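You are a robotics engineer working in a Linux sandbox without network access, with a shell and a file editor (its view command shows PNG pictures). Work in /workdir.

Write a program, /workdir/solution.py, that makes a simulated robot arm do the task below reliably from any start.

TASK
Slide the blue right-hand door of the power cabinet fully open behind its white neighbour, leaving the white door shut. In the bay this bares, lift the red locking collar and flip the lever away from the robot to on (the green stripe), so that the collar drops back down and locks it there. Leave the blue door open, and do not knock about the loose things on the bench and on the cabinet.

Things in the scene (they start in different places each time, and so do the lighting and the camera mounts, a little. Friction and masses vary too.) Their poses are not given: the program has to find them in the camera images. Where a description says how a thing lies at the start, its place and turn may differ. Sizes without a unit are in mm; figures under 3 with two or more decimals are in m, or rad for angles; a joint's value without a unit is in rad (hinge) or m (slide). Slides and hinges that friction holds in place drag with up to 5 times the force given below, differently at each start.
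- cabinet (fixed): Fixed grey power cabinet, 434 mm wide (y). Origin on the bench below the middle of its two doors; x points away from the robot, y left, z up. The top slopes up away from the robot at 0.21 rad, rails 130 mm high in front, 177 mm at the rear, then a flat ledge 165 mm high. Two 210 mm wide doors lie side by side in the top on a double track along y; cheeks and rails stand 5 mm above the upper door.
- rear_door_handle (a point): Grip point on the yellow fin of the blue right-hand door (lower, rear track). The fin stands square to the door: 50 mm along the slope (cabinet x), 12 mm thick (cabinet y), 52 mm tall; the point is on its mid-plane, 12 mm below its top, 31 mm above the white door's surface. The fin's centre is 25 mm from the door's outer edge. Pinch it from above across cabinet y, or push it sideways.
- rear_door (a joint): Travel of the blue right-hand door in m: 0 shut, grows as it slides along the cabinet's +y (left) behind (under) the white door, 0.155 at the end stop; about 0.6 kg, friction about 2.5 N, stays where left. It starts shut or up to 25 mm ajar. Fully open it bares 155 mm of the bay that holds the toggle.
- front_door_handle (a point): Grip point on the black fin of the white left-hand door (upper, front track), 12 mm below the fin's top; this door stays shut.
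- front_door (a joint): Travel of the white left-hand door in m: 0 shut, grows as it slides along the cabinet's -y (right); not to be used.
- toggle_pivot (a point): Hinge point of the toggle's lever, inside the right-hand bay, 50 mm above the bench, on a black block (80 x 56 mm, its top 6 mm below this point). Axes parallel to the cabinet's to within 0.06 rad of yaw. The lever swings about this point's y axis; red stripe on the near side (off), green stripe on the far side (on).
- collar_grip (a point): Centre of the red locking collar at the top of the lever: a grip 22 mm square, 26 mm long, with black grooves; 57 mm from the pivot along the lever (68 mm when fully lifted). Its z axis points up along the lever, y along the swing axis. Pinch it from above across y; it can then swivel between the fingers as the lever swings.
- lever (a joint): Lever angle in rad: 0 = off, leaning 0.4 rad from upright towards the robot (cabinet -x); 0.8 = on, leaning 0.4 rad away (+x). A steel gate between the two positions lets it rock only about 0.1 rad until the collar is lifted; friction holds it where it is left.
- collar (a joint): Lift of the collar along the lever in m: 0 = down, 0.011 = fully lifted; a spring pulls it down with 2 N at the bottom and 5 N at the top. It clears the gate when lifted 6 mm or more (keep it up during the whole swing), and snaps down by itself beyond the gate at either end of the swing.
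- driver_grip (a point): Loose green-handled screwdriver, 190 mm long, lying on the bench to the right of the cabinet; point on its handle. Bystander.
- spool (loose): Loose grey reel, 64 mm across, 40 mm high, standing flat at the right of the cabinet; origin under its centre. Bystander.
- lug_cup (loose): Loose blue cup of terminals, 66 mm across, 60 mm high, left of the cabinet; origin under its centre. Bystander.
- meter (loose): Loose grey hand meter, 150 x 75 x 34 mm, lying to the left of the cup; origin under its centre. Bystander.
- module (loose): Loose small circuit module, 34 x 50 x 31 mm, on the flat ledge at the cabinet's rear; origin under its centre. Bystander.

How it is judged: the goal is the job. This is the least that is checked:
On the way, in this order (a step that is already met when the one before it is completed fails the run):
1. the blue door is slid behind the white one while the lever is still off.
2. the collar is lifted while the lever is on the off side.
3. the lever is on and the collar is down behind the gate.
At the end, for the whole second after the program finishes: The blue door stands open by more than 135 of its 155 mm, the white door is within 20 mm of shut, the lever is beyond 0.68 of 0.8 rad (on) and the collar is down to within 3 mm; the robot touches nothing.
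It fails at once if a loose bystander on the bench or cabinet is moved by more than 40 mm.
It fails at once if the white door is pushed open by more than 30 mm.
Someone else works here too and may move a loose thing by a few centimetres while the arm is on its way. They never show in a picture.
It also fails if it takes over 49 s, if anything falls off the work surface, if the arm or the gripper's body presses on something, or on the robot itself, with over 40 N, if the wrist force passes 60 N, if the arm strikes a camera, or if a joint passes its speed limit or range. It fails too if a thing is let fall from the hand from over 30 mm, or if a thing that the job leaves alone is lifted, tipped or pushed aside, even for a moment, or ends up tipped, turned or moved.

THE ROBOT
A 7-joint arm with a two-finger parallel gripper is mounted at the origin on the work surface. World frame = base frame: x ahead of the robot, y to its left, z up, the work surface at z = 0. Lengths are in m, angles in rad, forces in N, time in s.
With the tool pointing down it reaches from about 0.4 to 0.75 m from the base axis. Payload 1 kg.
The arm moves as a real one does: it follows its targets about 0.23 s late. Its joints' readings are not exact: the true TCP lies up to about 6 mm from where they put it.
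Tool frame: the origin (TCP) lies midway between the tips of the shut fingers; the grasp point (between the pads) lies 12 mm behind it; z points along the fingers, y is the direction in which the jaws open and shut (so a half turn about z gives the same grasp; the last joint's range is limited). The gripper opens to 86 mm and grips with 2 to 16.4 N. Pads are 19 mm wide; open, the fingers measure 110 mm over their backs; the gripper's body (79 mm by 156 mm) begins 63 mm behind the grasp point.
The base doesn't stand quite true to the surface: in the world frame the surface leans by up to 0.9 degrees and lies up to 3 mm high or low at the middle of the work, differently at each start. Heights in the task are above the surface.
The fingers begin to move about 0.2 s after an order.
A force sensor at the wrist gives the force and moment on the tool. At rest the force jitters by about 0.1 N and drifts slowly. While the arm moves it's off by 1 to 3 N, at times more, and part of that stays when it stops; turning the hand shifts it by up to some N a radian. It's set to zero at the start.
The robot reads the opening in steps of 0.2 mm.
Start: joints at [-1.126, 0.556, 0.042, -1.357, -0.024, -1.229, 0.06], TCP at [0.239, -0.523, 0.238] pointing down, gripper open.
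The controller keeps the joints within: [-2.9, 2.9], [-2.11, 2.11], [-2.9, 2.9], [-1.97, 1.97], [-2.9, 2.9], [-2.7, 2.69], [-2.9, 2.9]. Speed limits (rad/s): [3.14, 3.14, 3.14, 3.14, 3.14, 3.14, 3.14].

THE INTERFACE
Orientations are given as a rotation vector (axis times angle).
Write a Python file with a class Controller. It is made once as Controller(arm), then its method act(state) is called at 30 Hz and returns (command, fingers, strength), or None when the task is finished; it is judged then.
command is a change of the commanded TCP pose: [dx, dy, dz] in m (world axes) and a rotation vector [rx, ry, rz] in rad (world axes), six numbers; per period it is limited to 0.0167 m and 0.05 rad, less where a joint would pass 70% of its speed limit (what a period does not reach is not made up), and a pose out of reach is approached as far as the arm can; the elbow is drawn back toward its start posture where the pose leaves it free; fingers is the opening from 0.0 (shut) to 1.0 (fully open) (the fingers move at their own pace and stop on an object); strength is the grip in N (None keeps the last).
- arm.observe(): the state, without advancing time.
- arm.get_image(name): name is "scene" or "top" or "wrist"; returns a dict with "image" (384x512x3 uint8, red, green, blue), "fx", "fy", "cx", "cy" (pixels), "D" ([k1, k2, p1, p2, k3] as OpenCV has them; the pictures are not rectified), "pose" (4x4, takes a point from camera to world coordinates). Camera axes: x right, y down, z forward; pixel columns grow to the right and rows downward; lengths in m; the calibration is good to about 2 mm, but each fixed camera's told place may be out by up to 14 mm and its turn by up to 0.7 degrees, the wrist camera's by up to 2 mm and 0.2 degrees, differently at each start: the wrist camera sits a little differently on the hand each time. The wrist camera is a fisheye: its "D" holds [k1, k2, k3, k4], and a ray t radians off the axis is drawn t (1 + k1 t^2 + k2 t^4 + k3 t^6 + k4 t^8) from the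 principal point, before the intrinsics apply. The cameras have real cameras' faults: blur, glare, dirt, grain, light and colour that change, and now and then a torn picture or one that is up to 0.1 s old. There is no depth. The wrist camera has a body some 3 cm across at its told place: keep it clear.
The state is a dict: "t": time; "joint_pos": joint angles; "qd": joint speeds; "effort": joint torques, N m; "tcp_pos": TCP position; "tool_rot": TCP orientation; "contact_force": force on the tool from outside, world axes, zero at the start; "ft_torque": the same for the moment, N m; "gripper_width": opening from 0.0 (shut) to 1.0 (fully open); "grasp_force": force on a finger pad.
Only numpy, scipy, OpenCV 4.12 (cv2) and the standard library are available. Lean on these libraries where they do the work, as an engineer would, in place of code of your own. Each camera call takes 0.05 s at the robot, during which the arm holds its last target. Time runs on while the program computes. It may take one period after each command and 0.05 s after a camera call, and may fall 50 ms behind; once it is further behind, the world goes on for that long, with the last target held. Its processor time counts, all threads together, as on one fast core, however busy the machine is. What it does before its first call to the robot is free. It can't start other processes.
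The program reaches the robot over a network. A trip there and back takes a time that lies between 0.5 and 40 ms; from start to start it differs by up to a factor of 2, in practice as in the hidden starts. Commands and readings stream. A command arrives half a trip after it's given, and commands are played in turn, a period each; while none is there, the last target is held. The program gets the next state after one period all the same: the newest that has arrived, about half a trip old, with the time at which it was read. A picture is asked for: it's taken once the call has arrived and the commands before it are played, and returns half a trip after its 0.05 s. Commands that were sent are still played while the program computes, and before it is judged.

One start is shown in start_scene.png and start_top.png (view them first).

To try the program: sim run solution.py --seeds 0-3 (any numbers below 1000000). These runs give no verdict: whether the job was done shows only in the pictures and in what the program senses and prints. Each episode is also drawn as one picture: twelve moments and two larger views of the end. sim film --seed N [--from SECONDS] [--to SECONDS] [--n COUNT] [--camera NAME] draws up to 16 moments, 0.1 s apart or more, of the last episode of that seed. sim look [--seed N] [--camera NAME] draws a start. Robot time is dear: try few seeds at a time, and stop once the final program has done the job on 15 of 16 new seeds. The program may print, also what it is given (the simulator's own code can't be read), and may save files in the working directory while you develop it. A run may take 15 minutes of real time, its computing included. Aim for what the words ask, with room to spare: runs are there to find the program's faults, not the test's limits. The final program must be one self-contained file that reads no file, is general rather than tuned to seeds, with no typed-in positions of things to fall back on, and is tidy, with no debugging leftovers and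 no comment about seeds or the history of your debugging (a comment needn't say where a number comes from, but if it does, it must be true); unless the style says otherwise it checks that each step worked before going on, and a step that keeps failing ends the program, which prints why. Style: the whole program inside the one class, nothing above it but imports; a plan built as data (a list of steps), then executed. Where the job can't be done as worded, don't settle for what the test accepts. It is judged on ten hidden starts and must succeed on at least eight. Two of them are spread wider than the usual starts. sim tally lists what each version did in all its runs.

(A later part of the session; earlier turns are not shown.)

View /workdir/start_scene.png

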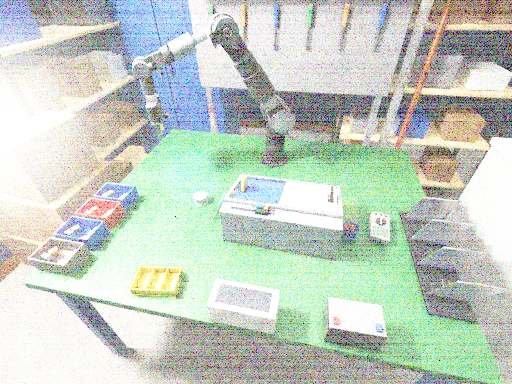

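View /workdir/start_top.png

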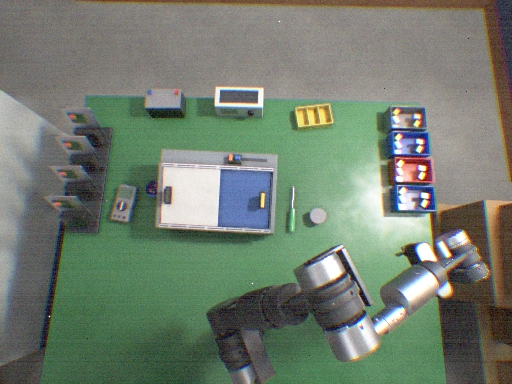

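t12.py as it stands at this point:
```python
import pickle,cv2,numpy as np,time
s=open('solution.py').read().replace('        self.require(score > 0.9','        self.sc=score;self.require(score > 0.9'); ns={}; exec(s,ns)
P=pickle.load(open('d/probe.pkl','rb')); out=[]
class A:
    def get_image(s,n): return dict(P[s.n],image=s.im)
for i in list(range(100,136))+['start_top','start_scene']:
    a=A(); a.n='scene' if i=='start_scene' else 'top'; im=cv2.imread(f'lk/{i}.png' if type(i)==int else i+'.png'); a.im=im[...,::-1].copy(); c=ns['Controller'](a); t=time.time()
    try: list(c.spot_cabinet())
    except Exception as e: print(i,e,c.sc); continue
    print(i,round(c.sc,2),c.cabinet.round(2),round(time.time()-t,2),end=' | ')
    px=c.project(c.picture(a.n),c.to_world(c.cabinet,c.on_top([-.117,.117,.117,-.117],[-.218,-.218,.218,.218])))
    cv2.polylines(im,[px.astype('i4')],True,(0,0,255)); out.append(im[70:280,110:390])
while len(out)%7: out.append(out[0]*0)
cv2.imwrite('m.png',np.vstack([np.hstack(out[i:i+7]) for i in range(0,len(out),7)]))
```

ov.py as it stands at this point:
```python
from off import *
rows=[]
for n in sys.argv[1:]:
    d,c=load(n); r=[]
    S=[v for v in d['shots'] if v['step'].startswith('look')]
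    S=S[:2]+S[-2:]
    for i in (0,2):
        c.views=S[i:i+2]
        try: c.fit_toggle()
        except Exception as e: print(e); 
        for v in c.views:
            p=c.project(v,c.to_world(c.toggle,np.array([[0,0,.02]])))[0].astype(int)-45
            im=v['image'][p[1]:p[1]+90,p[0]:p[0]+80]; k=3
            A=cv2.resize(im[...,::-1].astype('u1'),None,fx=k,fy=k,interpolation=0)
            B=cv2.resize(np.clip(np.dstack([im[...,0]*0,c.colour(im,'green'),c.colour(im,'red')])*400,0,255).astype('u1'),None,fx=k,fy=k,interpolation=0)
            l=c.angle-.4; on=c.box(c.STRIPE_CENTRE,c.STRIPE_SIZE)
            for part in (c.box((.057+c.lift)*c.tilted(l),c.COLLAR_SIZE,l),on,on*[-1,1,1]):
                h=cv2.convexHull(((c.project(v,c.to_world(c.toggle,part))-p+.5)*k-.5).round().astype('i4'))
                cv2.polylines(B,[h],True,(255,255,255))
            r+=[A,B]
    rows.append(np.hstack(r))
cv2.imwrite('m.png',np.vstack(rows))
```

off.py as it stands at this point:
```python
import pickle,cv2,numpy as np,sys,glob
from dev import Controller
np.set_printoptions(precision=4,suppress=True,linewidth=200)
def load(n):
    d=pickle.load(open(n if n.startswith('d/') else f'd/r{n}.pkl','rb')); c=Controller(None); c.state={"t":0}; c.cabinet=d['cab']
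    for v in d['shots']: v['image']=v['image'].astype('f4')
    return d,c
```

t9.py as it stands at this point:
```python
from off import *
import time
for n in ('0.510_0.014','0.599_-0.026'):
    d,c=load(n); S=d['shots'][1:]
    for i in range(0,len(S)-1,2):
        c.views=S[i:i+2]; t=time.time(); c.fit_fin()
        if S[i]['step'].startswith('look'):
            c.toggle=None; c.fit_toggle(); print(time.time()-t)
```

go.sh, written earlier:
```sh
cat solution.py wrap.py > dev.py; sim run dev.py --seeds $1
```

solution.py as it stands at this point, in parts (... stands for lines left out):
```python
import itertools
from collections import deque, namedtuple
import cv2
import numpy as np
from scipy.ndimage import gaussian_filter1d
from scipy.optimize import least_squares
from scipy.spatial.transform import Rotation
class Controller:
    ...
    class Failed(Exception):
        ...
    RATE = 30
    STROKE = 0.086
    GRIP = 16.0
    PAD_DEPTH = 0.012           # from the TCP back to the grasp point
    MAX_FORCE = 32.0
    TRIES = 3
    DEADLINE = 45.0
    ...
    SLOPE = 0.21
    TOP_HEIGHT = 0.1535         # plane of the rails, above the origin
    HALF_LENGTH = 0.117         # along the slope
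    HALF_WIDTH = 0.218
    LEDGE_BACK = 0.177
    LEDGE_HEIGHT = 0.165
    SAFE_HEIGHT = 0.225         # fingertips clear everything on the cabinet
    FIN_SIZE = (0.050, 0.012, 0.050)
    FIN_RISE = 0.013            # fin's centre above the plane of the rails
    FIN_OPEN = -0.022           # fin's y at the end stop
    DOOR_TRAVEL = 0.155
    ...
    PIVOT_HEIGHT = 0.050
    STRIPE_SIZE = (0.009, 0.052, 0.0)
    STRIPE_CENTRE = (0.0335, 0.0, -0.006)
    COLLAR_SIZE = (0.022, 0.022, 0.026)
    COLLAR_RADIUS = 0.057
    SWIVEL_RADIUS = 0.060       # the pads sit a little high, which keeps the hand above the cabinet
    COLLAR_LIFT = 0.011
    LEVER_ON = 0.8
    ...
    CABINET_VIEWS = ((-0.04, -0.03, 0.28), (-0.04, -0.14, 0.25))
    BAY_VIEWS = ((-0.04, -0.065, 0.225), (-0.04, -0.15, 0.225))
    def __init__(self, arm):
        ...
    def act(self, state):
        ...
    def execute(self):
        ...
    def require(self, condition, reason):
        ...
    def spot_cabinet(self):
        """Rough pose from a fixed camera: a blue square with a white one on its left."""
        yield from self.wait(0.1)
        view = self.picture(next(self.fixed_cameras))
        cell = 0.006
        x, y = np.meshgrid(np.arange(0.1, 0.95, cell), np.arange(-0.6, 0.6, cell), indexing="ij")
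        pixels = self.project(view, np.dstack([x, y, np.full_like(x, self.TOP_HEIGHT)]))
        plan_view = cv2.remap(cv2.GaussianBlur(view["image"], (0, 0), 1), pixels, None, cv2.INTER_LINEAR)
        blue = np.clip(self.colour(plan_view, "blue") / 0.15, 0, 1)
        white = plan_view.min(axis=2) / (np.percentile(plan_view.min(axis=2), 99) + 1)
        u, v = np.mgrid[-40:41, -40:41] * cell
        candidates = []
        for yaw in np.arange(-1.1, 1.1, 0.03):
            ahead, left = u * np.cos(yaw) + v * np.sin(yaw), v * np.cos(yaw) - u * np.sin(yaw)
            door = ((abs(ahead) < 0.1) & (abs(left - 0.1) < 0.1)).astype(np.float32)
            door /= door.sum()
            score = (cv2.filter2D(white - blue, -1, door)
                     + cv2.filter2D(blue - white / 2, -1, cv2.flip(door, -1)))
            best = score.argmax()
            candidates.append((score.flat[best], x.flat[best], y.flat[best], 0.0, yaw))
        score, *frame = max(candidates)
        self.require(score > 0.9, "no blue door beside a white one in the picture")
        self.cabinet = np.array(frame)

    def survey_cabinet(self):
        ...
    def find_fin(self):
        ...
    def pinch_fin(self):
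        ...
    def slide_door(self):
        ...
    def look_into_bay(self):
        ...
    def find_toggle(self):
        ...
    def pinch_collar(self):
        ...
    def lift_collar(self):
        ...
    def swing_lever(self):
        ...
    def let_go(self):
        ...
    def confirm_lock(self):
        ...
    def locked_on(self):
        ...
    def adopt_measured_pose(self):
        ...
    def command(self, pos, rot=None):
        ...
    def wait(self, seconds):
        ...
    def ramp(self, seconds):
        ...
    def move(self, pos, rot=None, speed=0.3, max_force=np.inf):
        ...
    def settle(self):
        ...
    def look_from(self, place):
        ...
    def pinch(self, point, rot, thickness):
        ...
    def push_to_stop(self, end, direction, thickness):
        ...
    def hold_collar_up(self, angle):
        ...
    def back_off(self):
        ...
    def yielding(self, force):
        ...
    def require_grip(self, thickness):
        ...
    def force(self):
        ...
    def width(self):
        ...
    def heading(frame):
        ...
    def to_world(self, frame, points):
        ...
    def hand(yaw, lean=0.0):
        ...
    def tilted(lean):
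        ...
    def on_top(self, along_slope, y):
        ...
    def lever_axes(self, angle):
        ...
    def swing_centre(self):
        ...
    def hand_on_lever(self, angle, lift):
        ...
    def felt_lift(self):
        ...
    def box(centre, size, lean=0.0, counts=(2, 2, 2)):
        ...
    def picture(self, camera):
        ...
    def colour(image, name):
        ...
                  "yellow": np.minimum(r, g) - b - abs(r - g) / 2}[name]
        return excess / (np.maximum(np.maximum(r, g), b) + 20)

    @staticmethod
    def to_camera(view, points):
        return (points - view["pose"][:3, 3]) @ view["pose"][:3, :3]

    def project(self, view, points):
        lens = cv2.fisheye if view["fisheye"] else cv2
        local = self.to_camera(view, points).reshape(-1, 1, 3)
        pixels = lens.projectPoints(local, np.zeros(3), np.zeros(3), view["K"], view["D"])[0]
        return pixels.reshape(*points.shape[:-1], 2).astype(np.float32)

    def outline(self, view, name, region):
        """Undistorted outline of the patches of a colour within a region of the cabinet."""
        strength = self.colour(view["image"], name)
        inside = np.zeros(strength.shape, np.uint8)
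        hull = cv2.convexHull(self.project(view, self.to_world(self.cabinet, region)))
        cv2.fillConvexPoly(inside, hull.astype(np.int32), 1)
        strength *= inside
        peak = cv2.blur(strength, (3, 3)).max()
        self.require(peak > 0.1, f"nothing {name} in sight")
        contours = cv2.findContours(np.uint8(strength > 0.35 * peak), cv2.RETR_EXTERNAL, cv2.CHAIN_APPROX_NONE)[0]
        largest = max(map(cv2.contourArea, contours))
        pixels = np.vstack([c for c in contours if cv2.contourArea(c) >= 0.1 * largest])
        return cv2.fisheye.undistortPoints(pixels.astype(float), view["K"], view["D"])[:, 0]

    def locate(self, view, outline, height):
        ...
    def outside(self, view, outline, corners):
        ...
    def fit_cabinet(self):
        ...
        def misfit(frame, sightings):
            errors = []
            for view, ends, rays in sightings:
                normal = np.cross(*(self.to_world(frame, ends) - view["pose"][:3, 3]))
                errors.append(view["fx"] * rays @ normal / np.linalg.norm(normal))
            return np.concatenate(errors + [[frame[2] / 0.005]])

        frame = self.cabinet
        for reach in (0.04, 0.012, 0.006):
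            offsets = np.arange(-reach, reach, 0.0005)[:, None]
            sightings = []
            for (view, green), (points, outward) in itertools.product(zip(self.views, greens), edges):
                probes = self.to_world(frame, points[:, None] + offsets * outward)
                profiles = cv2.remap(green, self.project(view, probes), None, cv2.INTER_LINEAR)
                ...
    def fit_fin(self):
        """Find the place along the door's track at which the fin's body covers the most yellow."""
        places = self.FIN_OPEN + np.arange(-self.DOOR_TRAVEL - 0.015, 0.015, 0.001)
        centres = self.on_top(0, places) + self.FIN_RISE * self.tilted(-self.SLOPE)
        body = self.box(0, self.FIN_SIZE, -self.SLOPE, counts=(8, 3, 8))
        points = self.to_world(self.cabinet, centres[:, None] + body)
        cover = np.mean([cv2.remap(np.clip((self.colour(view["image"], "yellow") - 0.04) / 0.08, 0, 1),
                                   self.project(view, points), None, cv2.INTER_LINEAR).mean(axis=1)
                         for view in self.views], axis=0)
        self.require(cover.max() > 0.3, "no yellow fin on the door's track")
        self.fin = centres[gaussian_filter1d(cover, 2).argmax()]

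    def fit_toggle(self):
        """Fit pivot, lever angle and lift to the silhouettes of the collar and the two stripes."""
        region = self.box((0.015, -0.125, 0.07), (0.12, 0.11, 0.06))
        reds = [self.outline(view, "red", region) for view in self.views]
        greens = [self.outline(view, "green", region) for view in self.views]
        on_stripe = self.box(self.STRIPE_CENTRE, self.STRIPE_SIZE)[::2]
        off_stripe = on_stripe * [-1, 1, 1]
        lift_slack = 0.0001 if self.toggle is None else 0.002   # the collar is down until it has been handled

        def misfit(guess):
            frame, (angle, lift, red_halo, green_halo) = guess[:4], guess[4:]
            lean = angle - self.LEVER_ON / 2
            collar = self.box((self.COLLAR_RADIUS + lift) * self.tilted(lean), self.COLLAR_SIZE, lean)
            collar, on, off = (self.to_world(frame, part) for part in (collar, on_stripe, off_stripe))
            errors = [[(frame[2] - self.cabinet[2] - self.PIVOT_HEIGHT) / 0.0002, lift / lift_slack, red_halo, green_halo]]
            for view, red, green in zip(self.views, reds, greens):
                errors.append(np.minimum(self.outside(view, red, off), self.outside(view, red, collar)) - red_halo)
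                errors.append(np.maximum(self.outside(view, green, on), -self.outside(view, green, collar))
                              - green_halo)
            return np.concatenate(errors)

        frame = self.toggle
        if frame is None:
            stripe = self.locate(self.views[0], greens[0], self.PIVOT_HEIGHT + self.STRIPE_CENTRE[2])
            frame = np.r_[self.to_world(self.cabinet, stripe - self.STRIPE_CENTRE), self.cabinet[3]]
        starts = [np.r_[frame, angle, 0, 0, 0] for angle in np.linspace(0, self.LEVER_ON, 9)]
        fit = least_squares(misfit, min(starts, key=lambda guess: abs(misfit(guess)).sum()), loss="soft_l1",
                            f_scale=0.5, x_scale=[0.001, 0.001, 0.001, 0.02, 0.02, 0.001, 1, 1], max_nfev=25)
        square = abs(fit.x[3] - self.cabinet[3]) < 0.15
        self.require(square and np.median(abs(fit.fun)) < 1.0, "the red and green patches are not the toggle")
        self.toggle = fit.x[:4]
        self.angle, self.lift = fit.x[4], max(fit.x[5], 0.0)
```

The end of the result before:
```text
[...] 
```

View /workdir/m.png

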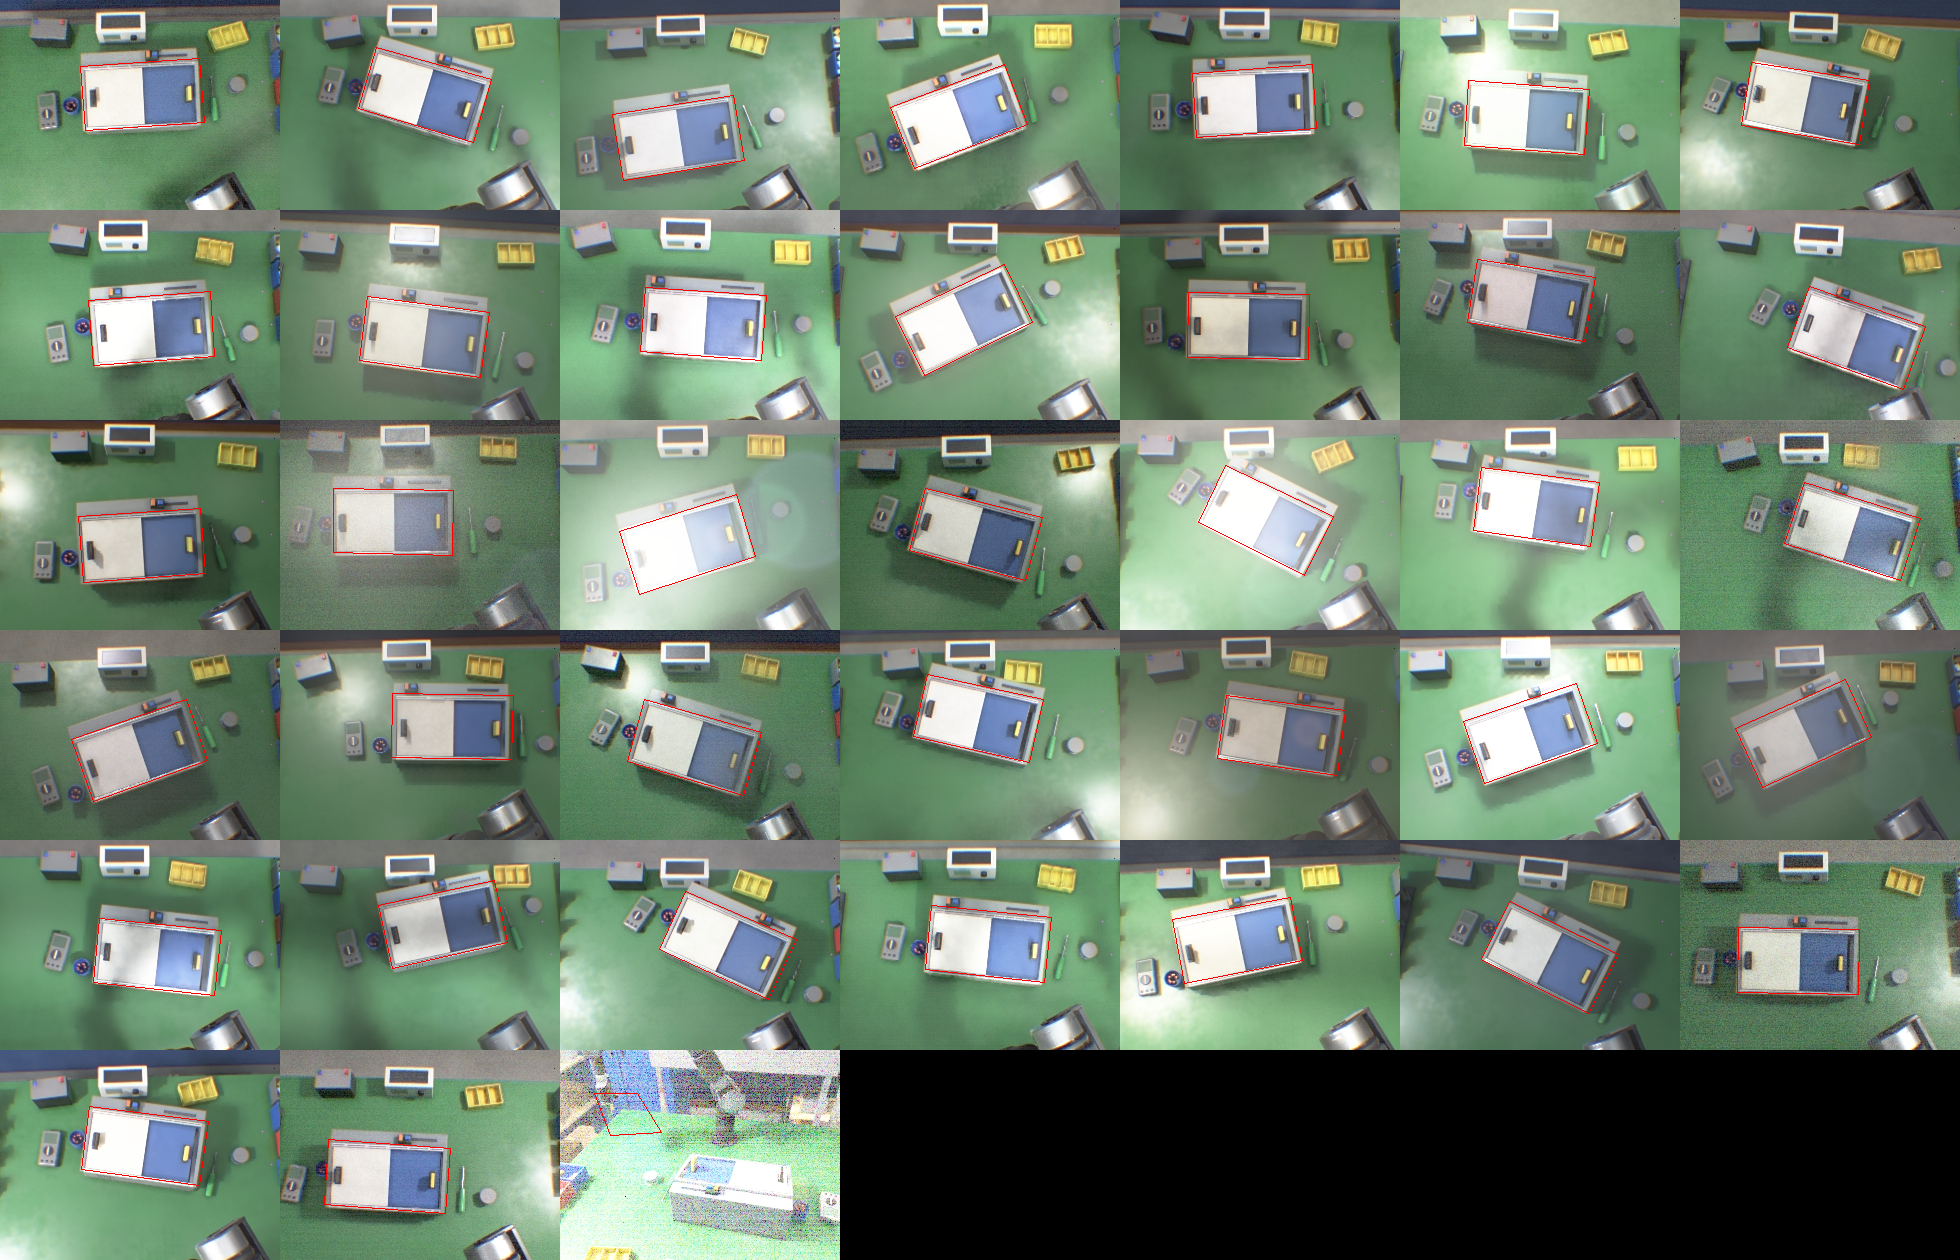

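```bash
cd /workdir; python3 - <<'E'
s=open('solution.py').read()
def rep(a,b):
    global s
    assert s.count(a)==1,a
    s=s.replace(a,b)
rep('''        blue = np.clip(''','''        haze = np.percentile(plan_view.min(axis=2), 3)
        plan_view = np.maximum(plan_view - haze, 0)
        in_reach = (abs(np.hypot(x, y) - 0.575) < 0.225) & (abs(y) < x)
        blue = np.clip(''')
rep('''            score = (cv2.filter2D(white - blue, -1, door)
                     + cv2.filter2D(blue - white / 2, -1, cv2.flip(door, -1)))
''','''            score = in_reach * (cv2.filter2D(white - blue, -1, door)
                                + cv2.filter2D(blue - white / 2, -1, cv2.flip(door, -1)))
''')
rep('"blue") / 0.15','"blue") / 0.18')
rep('score > 0.9','score > 0.8')
open('solution.py','w').write(s)
E
sed -i 's/score > 0.9/score > 0.8/g' t12.py; python3 t12.py | tr '|' '\n' | sort -k2 -n | head -8; python3 t12.py | tr '|' '\n' | tail -2;  sh go.sh 115,116,118,125,113,129
```

```text
 
 start_scene 1.1 [0.51 0.11 0.   0.04] 0.29 
 116 1.2 [0.48 0.02 0.   0.28] 0.3 
 118 1.25 [ 0.57 -0.04  0.   -0.5 ] 0.29 
 125 1.4 [ 0.54 -0.1   0.   -0.17] 0.24 
 115 1.41 [ 0.56  0.08  0.   -0.05] 0.28 
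 123 1.47 [ 0.5   0.01  0.   -0.32] 0.25 
 127 1.49 [0.56 0.04 0.   0.43] 0.26 
 start_scene 1.1 [0.51 0.11 0.   0.04] 0.29 
 seed 115: ran (32.16 s, 0.23 s of it while the program computed)
  peaks (forces smoothed over 0.04 s; joint_speed as a share of its limit): {'wrist_N': 11.94, 'joint_speed': 0.26}
  printed:
    4.5 cab [ 0.5269  0.1014 -0.0088 -0.0046] [ 0.0129  0.0114 -0.0088 -0.0446] n 107 med 0.16 in 0.96
    6.4 cab [ 0.5268  0.1021 -0.0086 -0.0039] [-0.0001  0.0007  0.0002  0.0007] n 213 med 0.24 in 0.98
    6.6 fin [-0.0027 -0.168   0.1662] cover 0.91
    17.0 fin [-0.0027 -0.019   0.1662] cover 0.90
    17.3 tog [-0.0106 -0.1356  0.05  ] -0.017 [ 0.1043 -0.     -1.3184 -0.1617] n 342 med 0.49 in 0.87
    30.6 fin [-0.0027 -0.019   0.1662] cover 0.90
    30.9 tog [-0.0104 -0.1355  0.05  ] -0.006 [ 0.7952  0.0033 -0.486  -0.2232] n 407 med 0.44 in 0.96
    Done: the blue door is open and the lever is locked on.
    file 0.527_0.102 q4 -1.87 {'survey the cabinet': 4.5, 'slide the door': 9.5, 'let go of the fin': 10.6, 'pinch the collar': 5.2, 'lift the collar': 5.3, 'swing the lever': 10.9, 'let the collar drop': 12.2}
seed 116: ran (30.73 s, 0.27 s of it while the program computed)
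  peaks (forces smoothed over 0.04 s; joint_speed as a share of its limit): {'wrist_N': 14.78, 'joint_speed': 0.18}
  printed:
    4.2 cab [ 0.4531  0.0407 -0.0028  0.255 ] [ 0.0051 -0.0013 -0.0028 -0.025 ] n 110 med 0.19 in 0.97
    5.8 cab [ 0.4528  0.041  -0.0028  0.2556] [-0.0003  0.0003  0.0001  0.0006] n 216 med 0.20 in 1.00
    6.0 fin [-0.0027 -0.152   0.1662] cover 0.91
    15.9 fin [-0.0027 -0.019   0.1662] cover 0.89
    16.2 tog [ 0.0058 -0.1262  0.05  ] 0.005 [-0.0059  0.     -0.7758  0.0958] n 325 med 0.43 in 1.00
    29.1 fin [-0.0027 -0.02    0.1662] cover 0.91
    29.4 tog [ 0.0059 -0.1257  0.05  ] 0.009 [ 0.7905  0.0015 -0.2924 -0.1407] n 352 med 0.35 in 0.96
    Done: the blue door is open and the lever is locked on.
    file 0.453_0.041 q4 -1.90 {'survey the cabinet': 5.5, 'pinch the fin': 7.8, 'slide the door': 12.8, 'let go of the fin': 15.1, 'pinch the collar': 5.4, 'lift the collar': 7.3, 'swing the lever': 14.0, 'let the collar drop': 10.4}
seed 118: ran (30.52 s, 0.23 s of it while the program computed)
  peaks (forces smoothed over 0.04 s; joint_speed as a share of its limit): {'wrist_N': 11.44, 'joint_speed': 0.25}
  printed:
    4.3 cab [ 0.5402  0.007  -0.0067 -0.5151] [ 0.0022  0.013  -0.0067 -0.0151] n 99 med 0.23 in 0.95
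    6.2 cab [ 0.54    0.0073 -0.0067 -0.5147] [-0.0002  0.0003 -0.      0.0005] n 190 med 0.22 in 0.98
    6.5 fin [-0.0027 -0.155   0.1662] cover 0.83
    15.9 fin [-0.0027 -0.01    0.1662] cover 0.37
    16.2 tog [ 0.0065 -0.1373  0.05  ] 0.045 [-0.009   0.     -1.4173 -0.1495] n 339 med 0.43 in 0.89
    28.9 fin [-0.0027 -0.01    0.1662] cover 0.38
    29.2 tog [ 0.0066 -0.1371  0.05  ] 0.049 [ 0.7995  0.0012 -0.8083 -0.153 ] n 347 med 0.42 in 0.95
    Done: the blue door is open and the lever is locked on.
    file 0.540_0.007 q4 -1.92 {'survey the cabinet': 4.3, 'slide the door': 7.0, 'let go of the fin': 9.1, 'pinch the collar': 4.1, 'lift the collar': 5.2, 'swing the lever': 12.2, 'let the collar drop': 11.4}
seed 125: ran (30.57 s, 0.25 s of it while the program computed)
  peaks (forces smoothed over 0.04 s; joint_speed as a share of its limit): {'wrist_N': 12.68, 'joint_speed': 0.24}
  printed:
    3.9 cab [ 0.5175 -0.0628 -0.0055 -0.1844] [ 0.0095  0.0152 -0.0055 -0.0444] n 108 med 0.26 in 0.99
    5.7 cab [ 0.5172 -0.0629 -0.0053 -0.1843] [-0.0003 -0.0001  0.0002  0.0001] n 213 med 0.26 in 1.00
    6.0 fin [-0.0027 -0.156   0.1662] cover 0.87
    16.0 fin [-0.0027 -0.018   0.1662] cover 0.81
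    16.3 tog [-0.0061 -0.1225  0.05  ] 0.047 [ 0.011   0.     -1.1745 -0.3064] n 320 med 0.45 in 0.96
    29.0 fin [-0.0027 -0.018   0.1662] cover 0.81
    29.3 tog [-0.0061 -0.1223  0.05  ] 0.049 [ 0.7774  0.0016 -0.6347 -0.361 ] n 400 med 0.38 in 0.96
    Done: the blue door is open and the lever is locked on.
    file 0.517_-0.063 q4 -1.87 {'slide the door': 12.9, 'let go of the fin': 12.9, 'pinch the collar': 7.2, 'lift the collar': 5.5, 'swing the lever': 10.5, 'let the collar drop': 10.6}
seed 113: ran (31.43 s, 0.25 s of it while the program computed)
  peaks (forces smoothed over 0.04 s; joint_speed as a share of its limit): {'wrist_N': 15.15, 'joint_speed': 0.25}
  printed:
    3.7 cab [ 0.4626 -0.1088 -0.0028 -0.2637] [-0.0154  0.0052 -0.0028  0.0263] n 104 med 0.13 in 0.97
    5.6 cab [ 0.4625 -0.1079 -0.0032 -0.2641] [-0.      0.0009 -0.0004 -0.0004] n 210 med 0.26 in 0.98
    5.9 fin [-0.0027 -0.168   0.1662] cover 0.85
    16.6 fin [-0.0027 -0.017   0.1662] cover 0.82
    16.9 tog [ 0.0044 -0.1177  0.0501] -0.042 [ 0.0073  0.     -0.9213 -0.1604] n 326 med 0.50 in 0.97
    29.9 fin [-0.0027 -0.018   0.1662] cover 0.85
    30.1 tog [ 0.0043 -0.1179  0.05  ] -0.041 [ 0.8041  0.0016 -0.7109 -0.0169] n 351 med 0.43 in 0.97
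    Done: the blue door is open and the lever is locked on.
    file 0.463_-0.108 q4 -1.91 {'slide the door': 13.1, 'let go of the fin': 15.5, 'lift the collar': 5.4, 'swing the lever': 14.6, 'let the collar drop': 12.2}
seed 129: ran (31.22 s, 0.22 s of it while the program computed)
  peaks (forces smoothed over 0.04 s; joint_speed as a share of its limit): {'wrist_N': 12.58, 'joint_speed': 0.23}
  printed:
    3.9 cab [ 0.6211 -0.0644 -0.0025  0.1952] [-0.0069  0.0076 -0.0025  0.0052] n 108 med 0.22 in 0.96
    5.8 cab [ 0.621  -0.0642 -0.0022  0.195 ] [-0.0001  0.0002  0.0003 -0.0002] n 215 med 0.25 in 0.97
    6.0 fin [-0.0027 -0.166   0.1662] cover 0.80
    16.1 fin [-0.0027 -0.021   0.1662] cover 0.88
    16.4 tog [ 0.0143 -0.1226  0.05  ] -0.02 [-0.017  -0.     -0.8833 -0.17  ] n 323 med 0.38 in 0.97
    29.6 fin [-0.0027 -0.021   0.1662] cover 0.88
    29.9 tog [ 0.0149 -0.1222  0.05  ] -0.021 [ 0.7821 -0.     -0.4498 -0.2779] n 338 med 0.47 in 0.99
    Done: the blue door is open and the lever is locked on.
    file 0.621_-0.064 q4 -1.37 {'survey the cabinet': 4.3, 'slide the door': 10.5, 'let go of the fin': 12.5, 'look into the bay': 4.1, 'pinch the collar': 5.9, 'lift the collar': 6.6, 'swing the lever': 13.8, 'let the collar drop': 11.4, 'look at the result': 4.7}
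seed 113 drawn, picture: /workdir/pics/film_24_113.png
seed 115 drawn, picture: /workdir/pics/film_24_115.png
seed 116 drawn, picture: /workdir/pics/film_24_116.png
seed 118 drawn, picture: /workdir/pics/film_24_118.png
seed 125 drawn, picture: /workdir/pics/film_24_125.png
seed 129 drawn, picture: /workdir/pics/film_24_129.png
6 run
```

```bash
cd /workdir; cat solution.py wrap.py > dev.py; python3 ov.py 0.527_0.102 0.540_0.007 0.628_-0.101 >/dev/null; cp m.png m1.png; cat > t9.py <<'E'
from off import *
rows=[]
for n in ('0.540_0.007','0.628_-0.101','0.621_-0.064'):
    d,c=load(n); r=[]
    for v in d['shots'][1:5]:
        y=-.165 if len(r)<2 else -.022
        p=c.project(v,c.to_world(c.cabinet,np.array([[0,y,.165]])))[0].astype(int)
        im=v['image'][p[1]-40:p[1]+40,p[0]-40:p[0]+40]; s=c.colour(im,'yellow')
        print(im[40,40],s[40,40],im[70,5])
        r.append(np.hstack([im[...,::-1],np.dstack([np.clip(s*600+100,0,255)]*3)]))
    rows.append(np.hstack(r))
cv2.imwrite('m.png',cv2.resize(np.vstack(rows).astype('u1'),None,fx=3,fy=3,interpolation=0))
E
python3 t9.py
```

View /workdir/m1.png

View /workdir/m.png

```text
[204. 188. 103.] 0.34375 [ 90. 109. 152.]
[26. 32. 36.] -0.23214285 [ 93. 113. 150.]
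[100. 102.  98.] 0.008196721 [217. 228. 231.]
[137. 137. 127.] 0.06369427 [242. 248. 250.]
[133. 126.  85.] 0.24509804 [111. 134. 189.]
[216. 202. 155.] 0.16949153 [205. 215. 240.]
[102. 106.  94.] 0.04761905 [218. 219. 224.]
[112. 108.  83.] 0.17424242 [203. 198. 208.]
[44. 39. 31.] 0.0859375 [158. 160. 182.]
[206. 169.  89.] 0.2721239 [ 71.  85. 127.]
[99. 81. 47.] 0.21008404 [196. 189. 189.]
[127.  99.  39.] 0.31292516 [217. 208. 209.]
```

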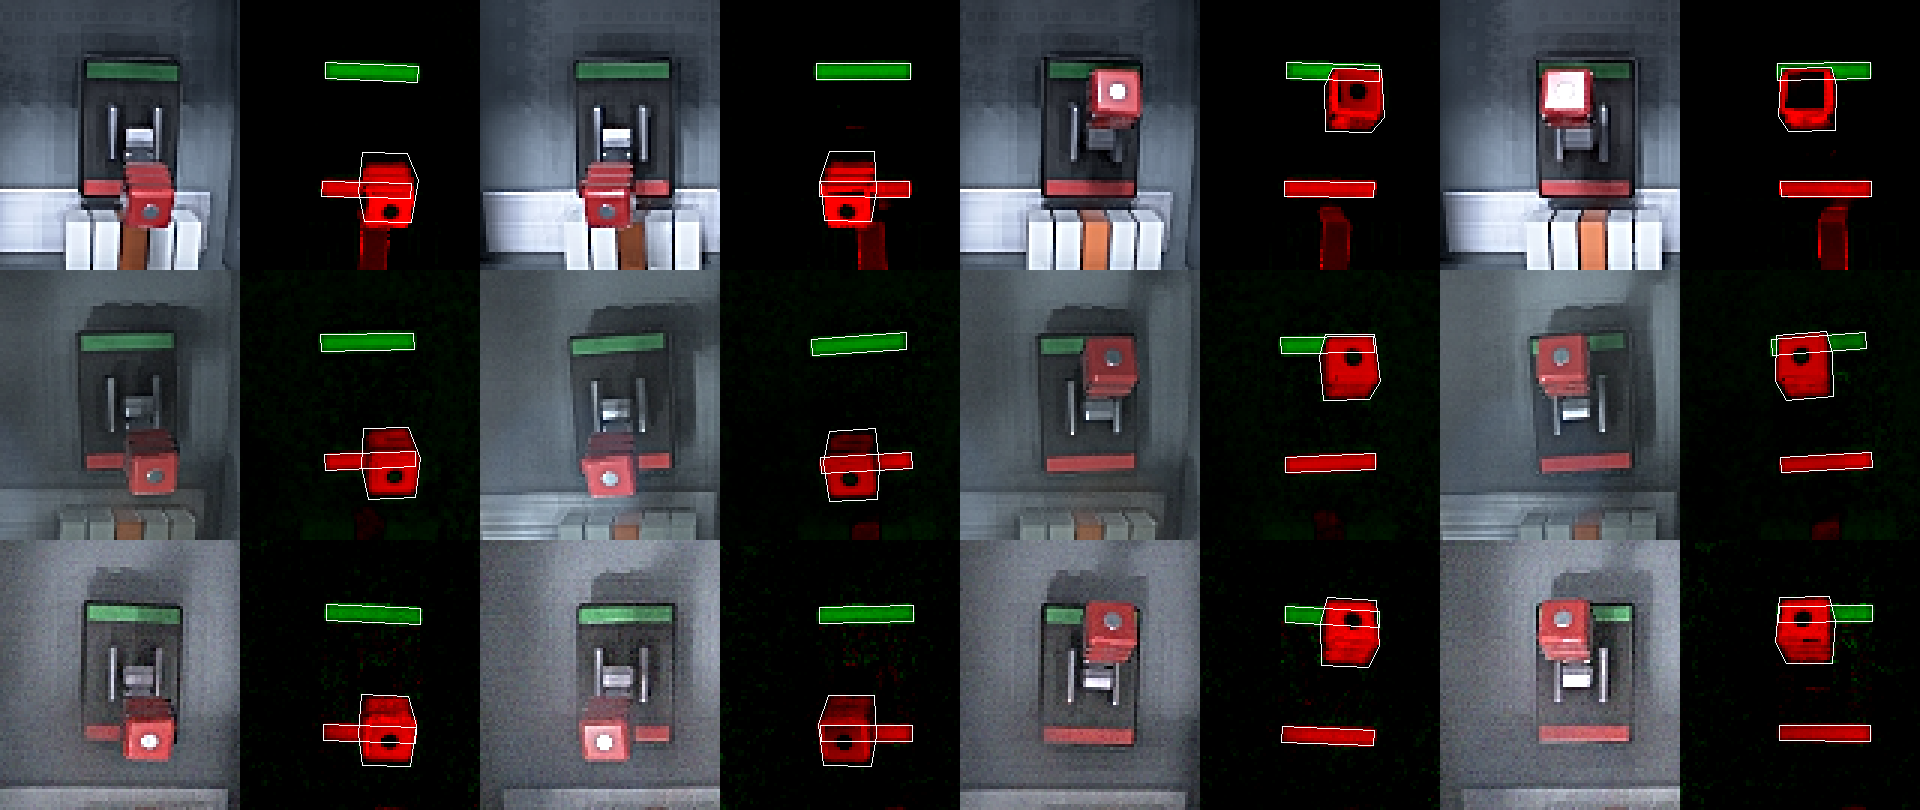

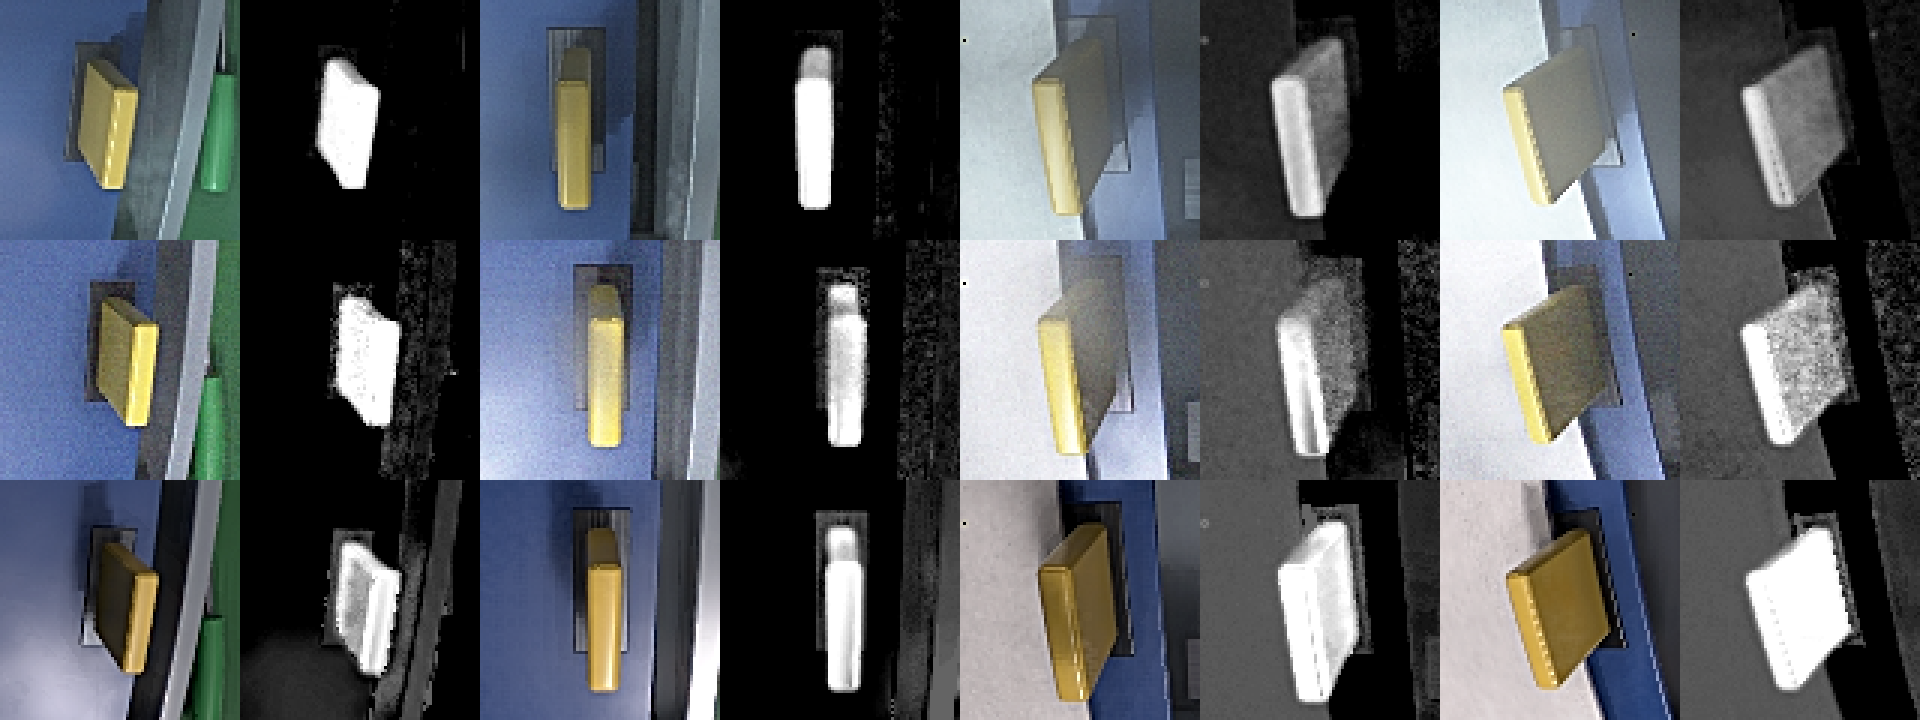

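```bash
cd /workdir; python3 - <<'E'
s=open('solution.py').read()
def rep(a,b):
    global s
    assert s.count(a)==1,a
    s=s.replace(a,b)
rep('''        contours = cv2.findContours(np.uint8(strength > 0.35 * peak), cv2.RETR_EXTERNAL, cv2.CHAIN_APPROX_NONE)[0]
''','''        mask = cv2.morphologyEx(np.uint8(strength > 0.35 * peak), cv2.MORPH_CLOSE, np.ones((3, 3), np.uint8))
        contours = cv2.findContours(mask, cv2.RETR_EXTERNAL, cv2.CHAIN_APPROX_NONE)[0]
''')
a=s.index('        cover = np.mean('); b=s.index('        self.fin = centres')
s=s[:a]+'''        white_door = self.to_world(self.cabinet, self.on_top(*np.mgrid[-0.05:0.05:8j, 0.06:0.14:8j]))
        cover = np.zeros(len(places))
        for view in self.views:
            yellow = self.colour(view["image"], "yellow")
            excess = self.sample(view, yellow, points) - np.median(self.sample(view, yellow, white_door))
            cover += np.sqrt(np.clip((excess - 0.03) / 0.15, 0, 1)).mean(axis=1) / len(self.views)
        self.require(cover.max() > 0.3, "no yellow fin on the door's track")
'''+s[b:]
rep('''    def project(self, view, points):''','''    def sample(self, view, image, points):
        """Values of an image taken from a view, at a two-dimensional grid of world points."""
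        return cv2.remap(image, self.project(view, points), None, cv2.INTER_LINEAR)

    def project(self, view, points):''')
rep("cv2.remap(green, self.project(view, probes), None, cv2.INTER_LINEAR)","self.sample(view, green, probes)")
rep('''        pixels = self.project(view, np.dstack([x, y, np.full_like(x, self.TOP_HEIGHT)]))
        plan_view = cv2.remap(cv2.GaussianBlur(view["image"], (0, 0), 1), pixels, None, cv2.INTER_LINEAR)
''','''        grid = np.dstack([x, y, np.full_like(x, self.TOP_HEIGHT)])
        plan_view = self.sample(view, cv2.GaussianBlur(view["image"], (0, 0), 1), grid)
''')
rep('''        lift_slack = 0.0001 if self.toggle is None else 0.002   # the collar is down until it has been handled
''','''        untouched = self.toggle is None     # then the lever is still off and the collar down
        slack = (0.002, 0.0001) if untouched else (np.inf, 0.002)
''')
rep('''            errors = [[(frame[2] - self.cabinet[2] - self.PIVOT_HEIGHT) / 0.0002, lift / lift_slack, red_halo, green_halo]]
''','''            sunk = self.cabinet[2] + self.PIVOT_HEIGHT - frame[2]
            errors = [[sunk / 0.0002, angle / slack[0], lift / slack[1], red_halo, green_halo]]
''')
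rep('''        frame = self.toggle
        if frame is None:''','''        frame = self.toggle
        if untouched:''')
open('solution.py','w').write(s)
E
cat solution.py wrap.py > dev.py; cat > t13.py <<'E'
from off import *
import dev,io,contextlib
for f in sorted(glob.glob('d/r*.pkl')):
    d,c=load(f)
    if d['tog'] is None: continue
    S=[v for v in d['shots'] if v['fisheye']]; r=[]
    hold=next(l for l in d['log'] if 'slide' in l[2])[0]['tcp_pos']; hy=c.heading(c.cabinet).inv().apply(hold-c.cabinet[:3])[1]
    with contextlib.redirect_stdout(io.StringIO()):
        for V,t in ((S[:2],hy),(S[2:4],-.0215)):
            c.views=V; c.fit_fin(); r+=[(c.fin[1]-t)*1e3,dev.LAST['g'].max()]
        for V in (S[2:4],S[-2:]):
            c.views=V; c.fit_toggle(); F=dev.LAST['r']; r+=[c.angle,F.x[5]*1e3,np.median(abs(F.fun)),F.x[6]]
    print(f.ljust(22),' '.join('%6.2f'%x for x in r))
E
python3 t13.py
```

```text
d/r0.410_0.216.pkl      -0.48   0.87   2.50   0.91  -0.00   0.02   0.41  -0.63   0.79   0.45   0.49  -0.41
d/r0.453_0.041.pkl       2.49   0.90   3.50   0.85  -0.00   0.02   0.37  -0.72   0.79   0.89   0.31  -0.23
d/r0.458_0.044.pkl       1.04   0.93   1.50   0.90   0.00  -0.04   0.38  -0.89   0.80   0.62   0.40  -0.51
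d/r0.463_-0.108.pkl     -1.47   0.81   5.50   0.76   0.00   0.00   0.49  -0.81   0.81   1.53   0.41  -0.68
d/r0.474_0.134.pkl      -0.98   0.87   2.50   0.82   0.00  -0.04   0.40  -0.52   0.79   0.40   0.38  -0.29
d/r0.510_0.015.pkl      -0.75   0.91   1.50   0.75   0.00  -0.00   0.36  -0.54   0.79  -0.08   0.30  -0.34
d/r0.517_-0.063.pkl      0.21   0.92   2.50   0.89   0.00  -0.00   0.47  -1.12   0.78   1.98   0.38  -0.63
d/r0.524_0.012.pkl       1.69   0.91   3.50   0.90   0.00   0.01   0.42  -0.95   0.81   3.30   0.49  -0.53
d/r0.527_0.102.pkl      -0.43   0.93   2.50   0.92   0.00  -0.03   0.53  -1.01   0.80   2.68   0.39  -0.42
d/r0.540_0.007.pkl       0.68   0.90   5.50   0.71  -0.00   0.03   0.41  -1.36   0.80   0.78   0.38  -0.77
d/r0.553_-0.086.pkl     -0.49   0.89   3.50   0.84   0.00  -0.03   0.44  -0.73   0.78   1.31   0.42  -0.42
d/r0.564_-0.031.pkl     -0.79   0.88   3.50   0.91   0.00   0.01   0.48  -0.66   0.80   1.45   0.40  -0.49
d/r0.599_-0.026.pkl     -0.39   0.91   5.50   0.70  -0.00   0.01   0.44  -1.16   0.80   2.26   0.46  -0.93
d/r0.621_-0.064.pkl      0.32   0.82   0.50   0.89  -0.00   0.02   0.41  -0.85   0.78  -0.25   0.45  -0.38
d/r0.628_-0.101.pkl     -0.69   0.86   4.50   0.75   0.00   0.01   0.49  -1.13   0.80   1.53   0.51  -0.91
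```

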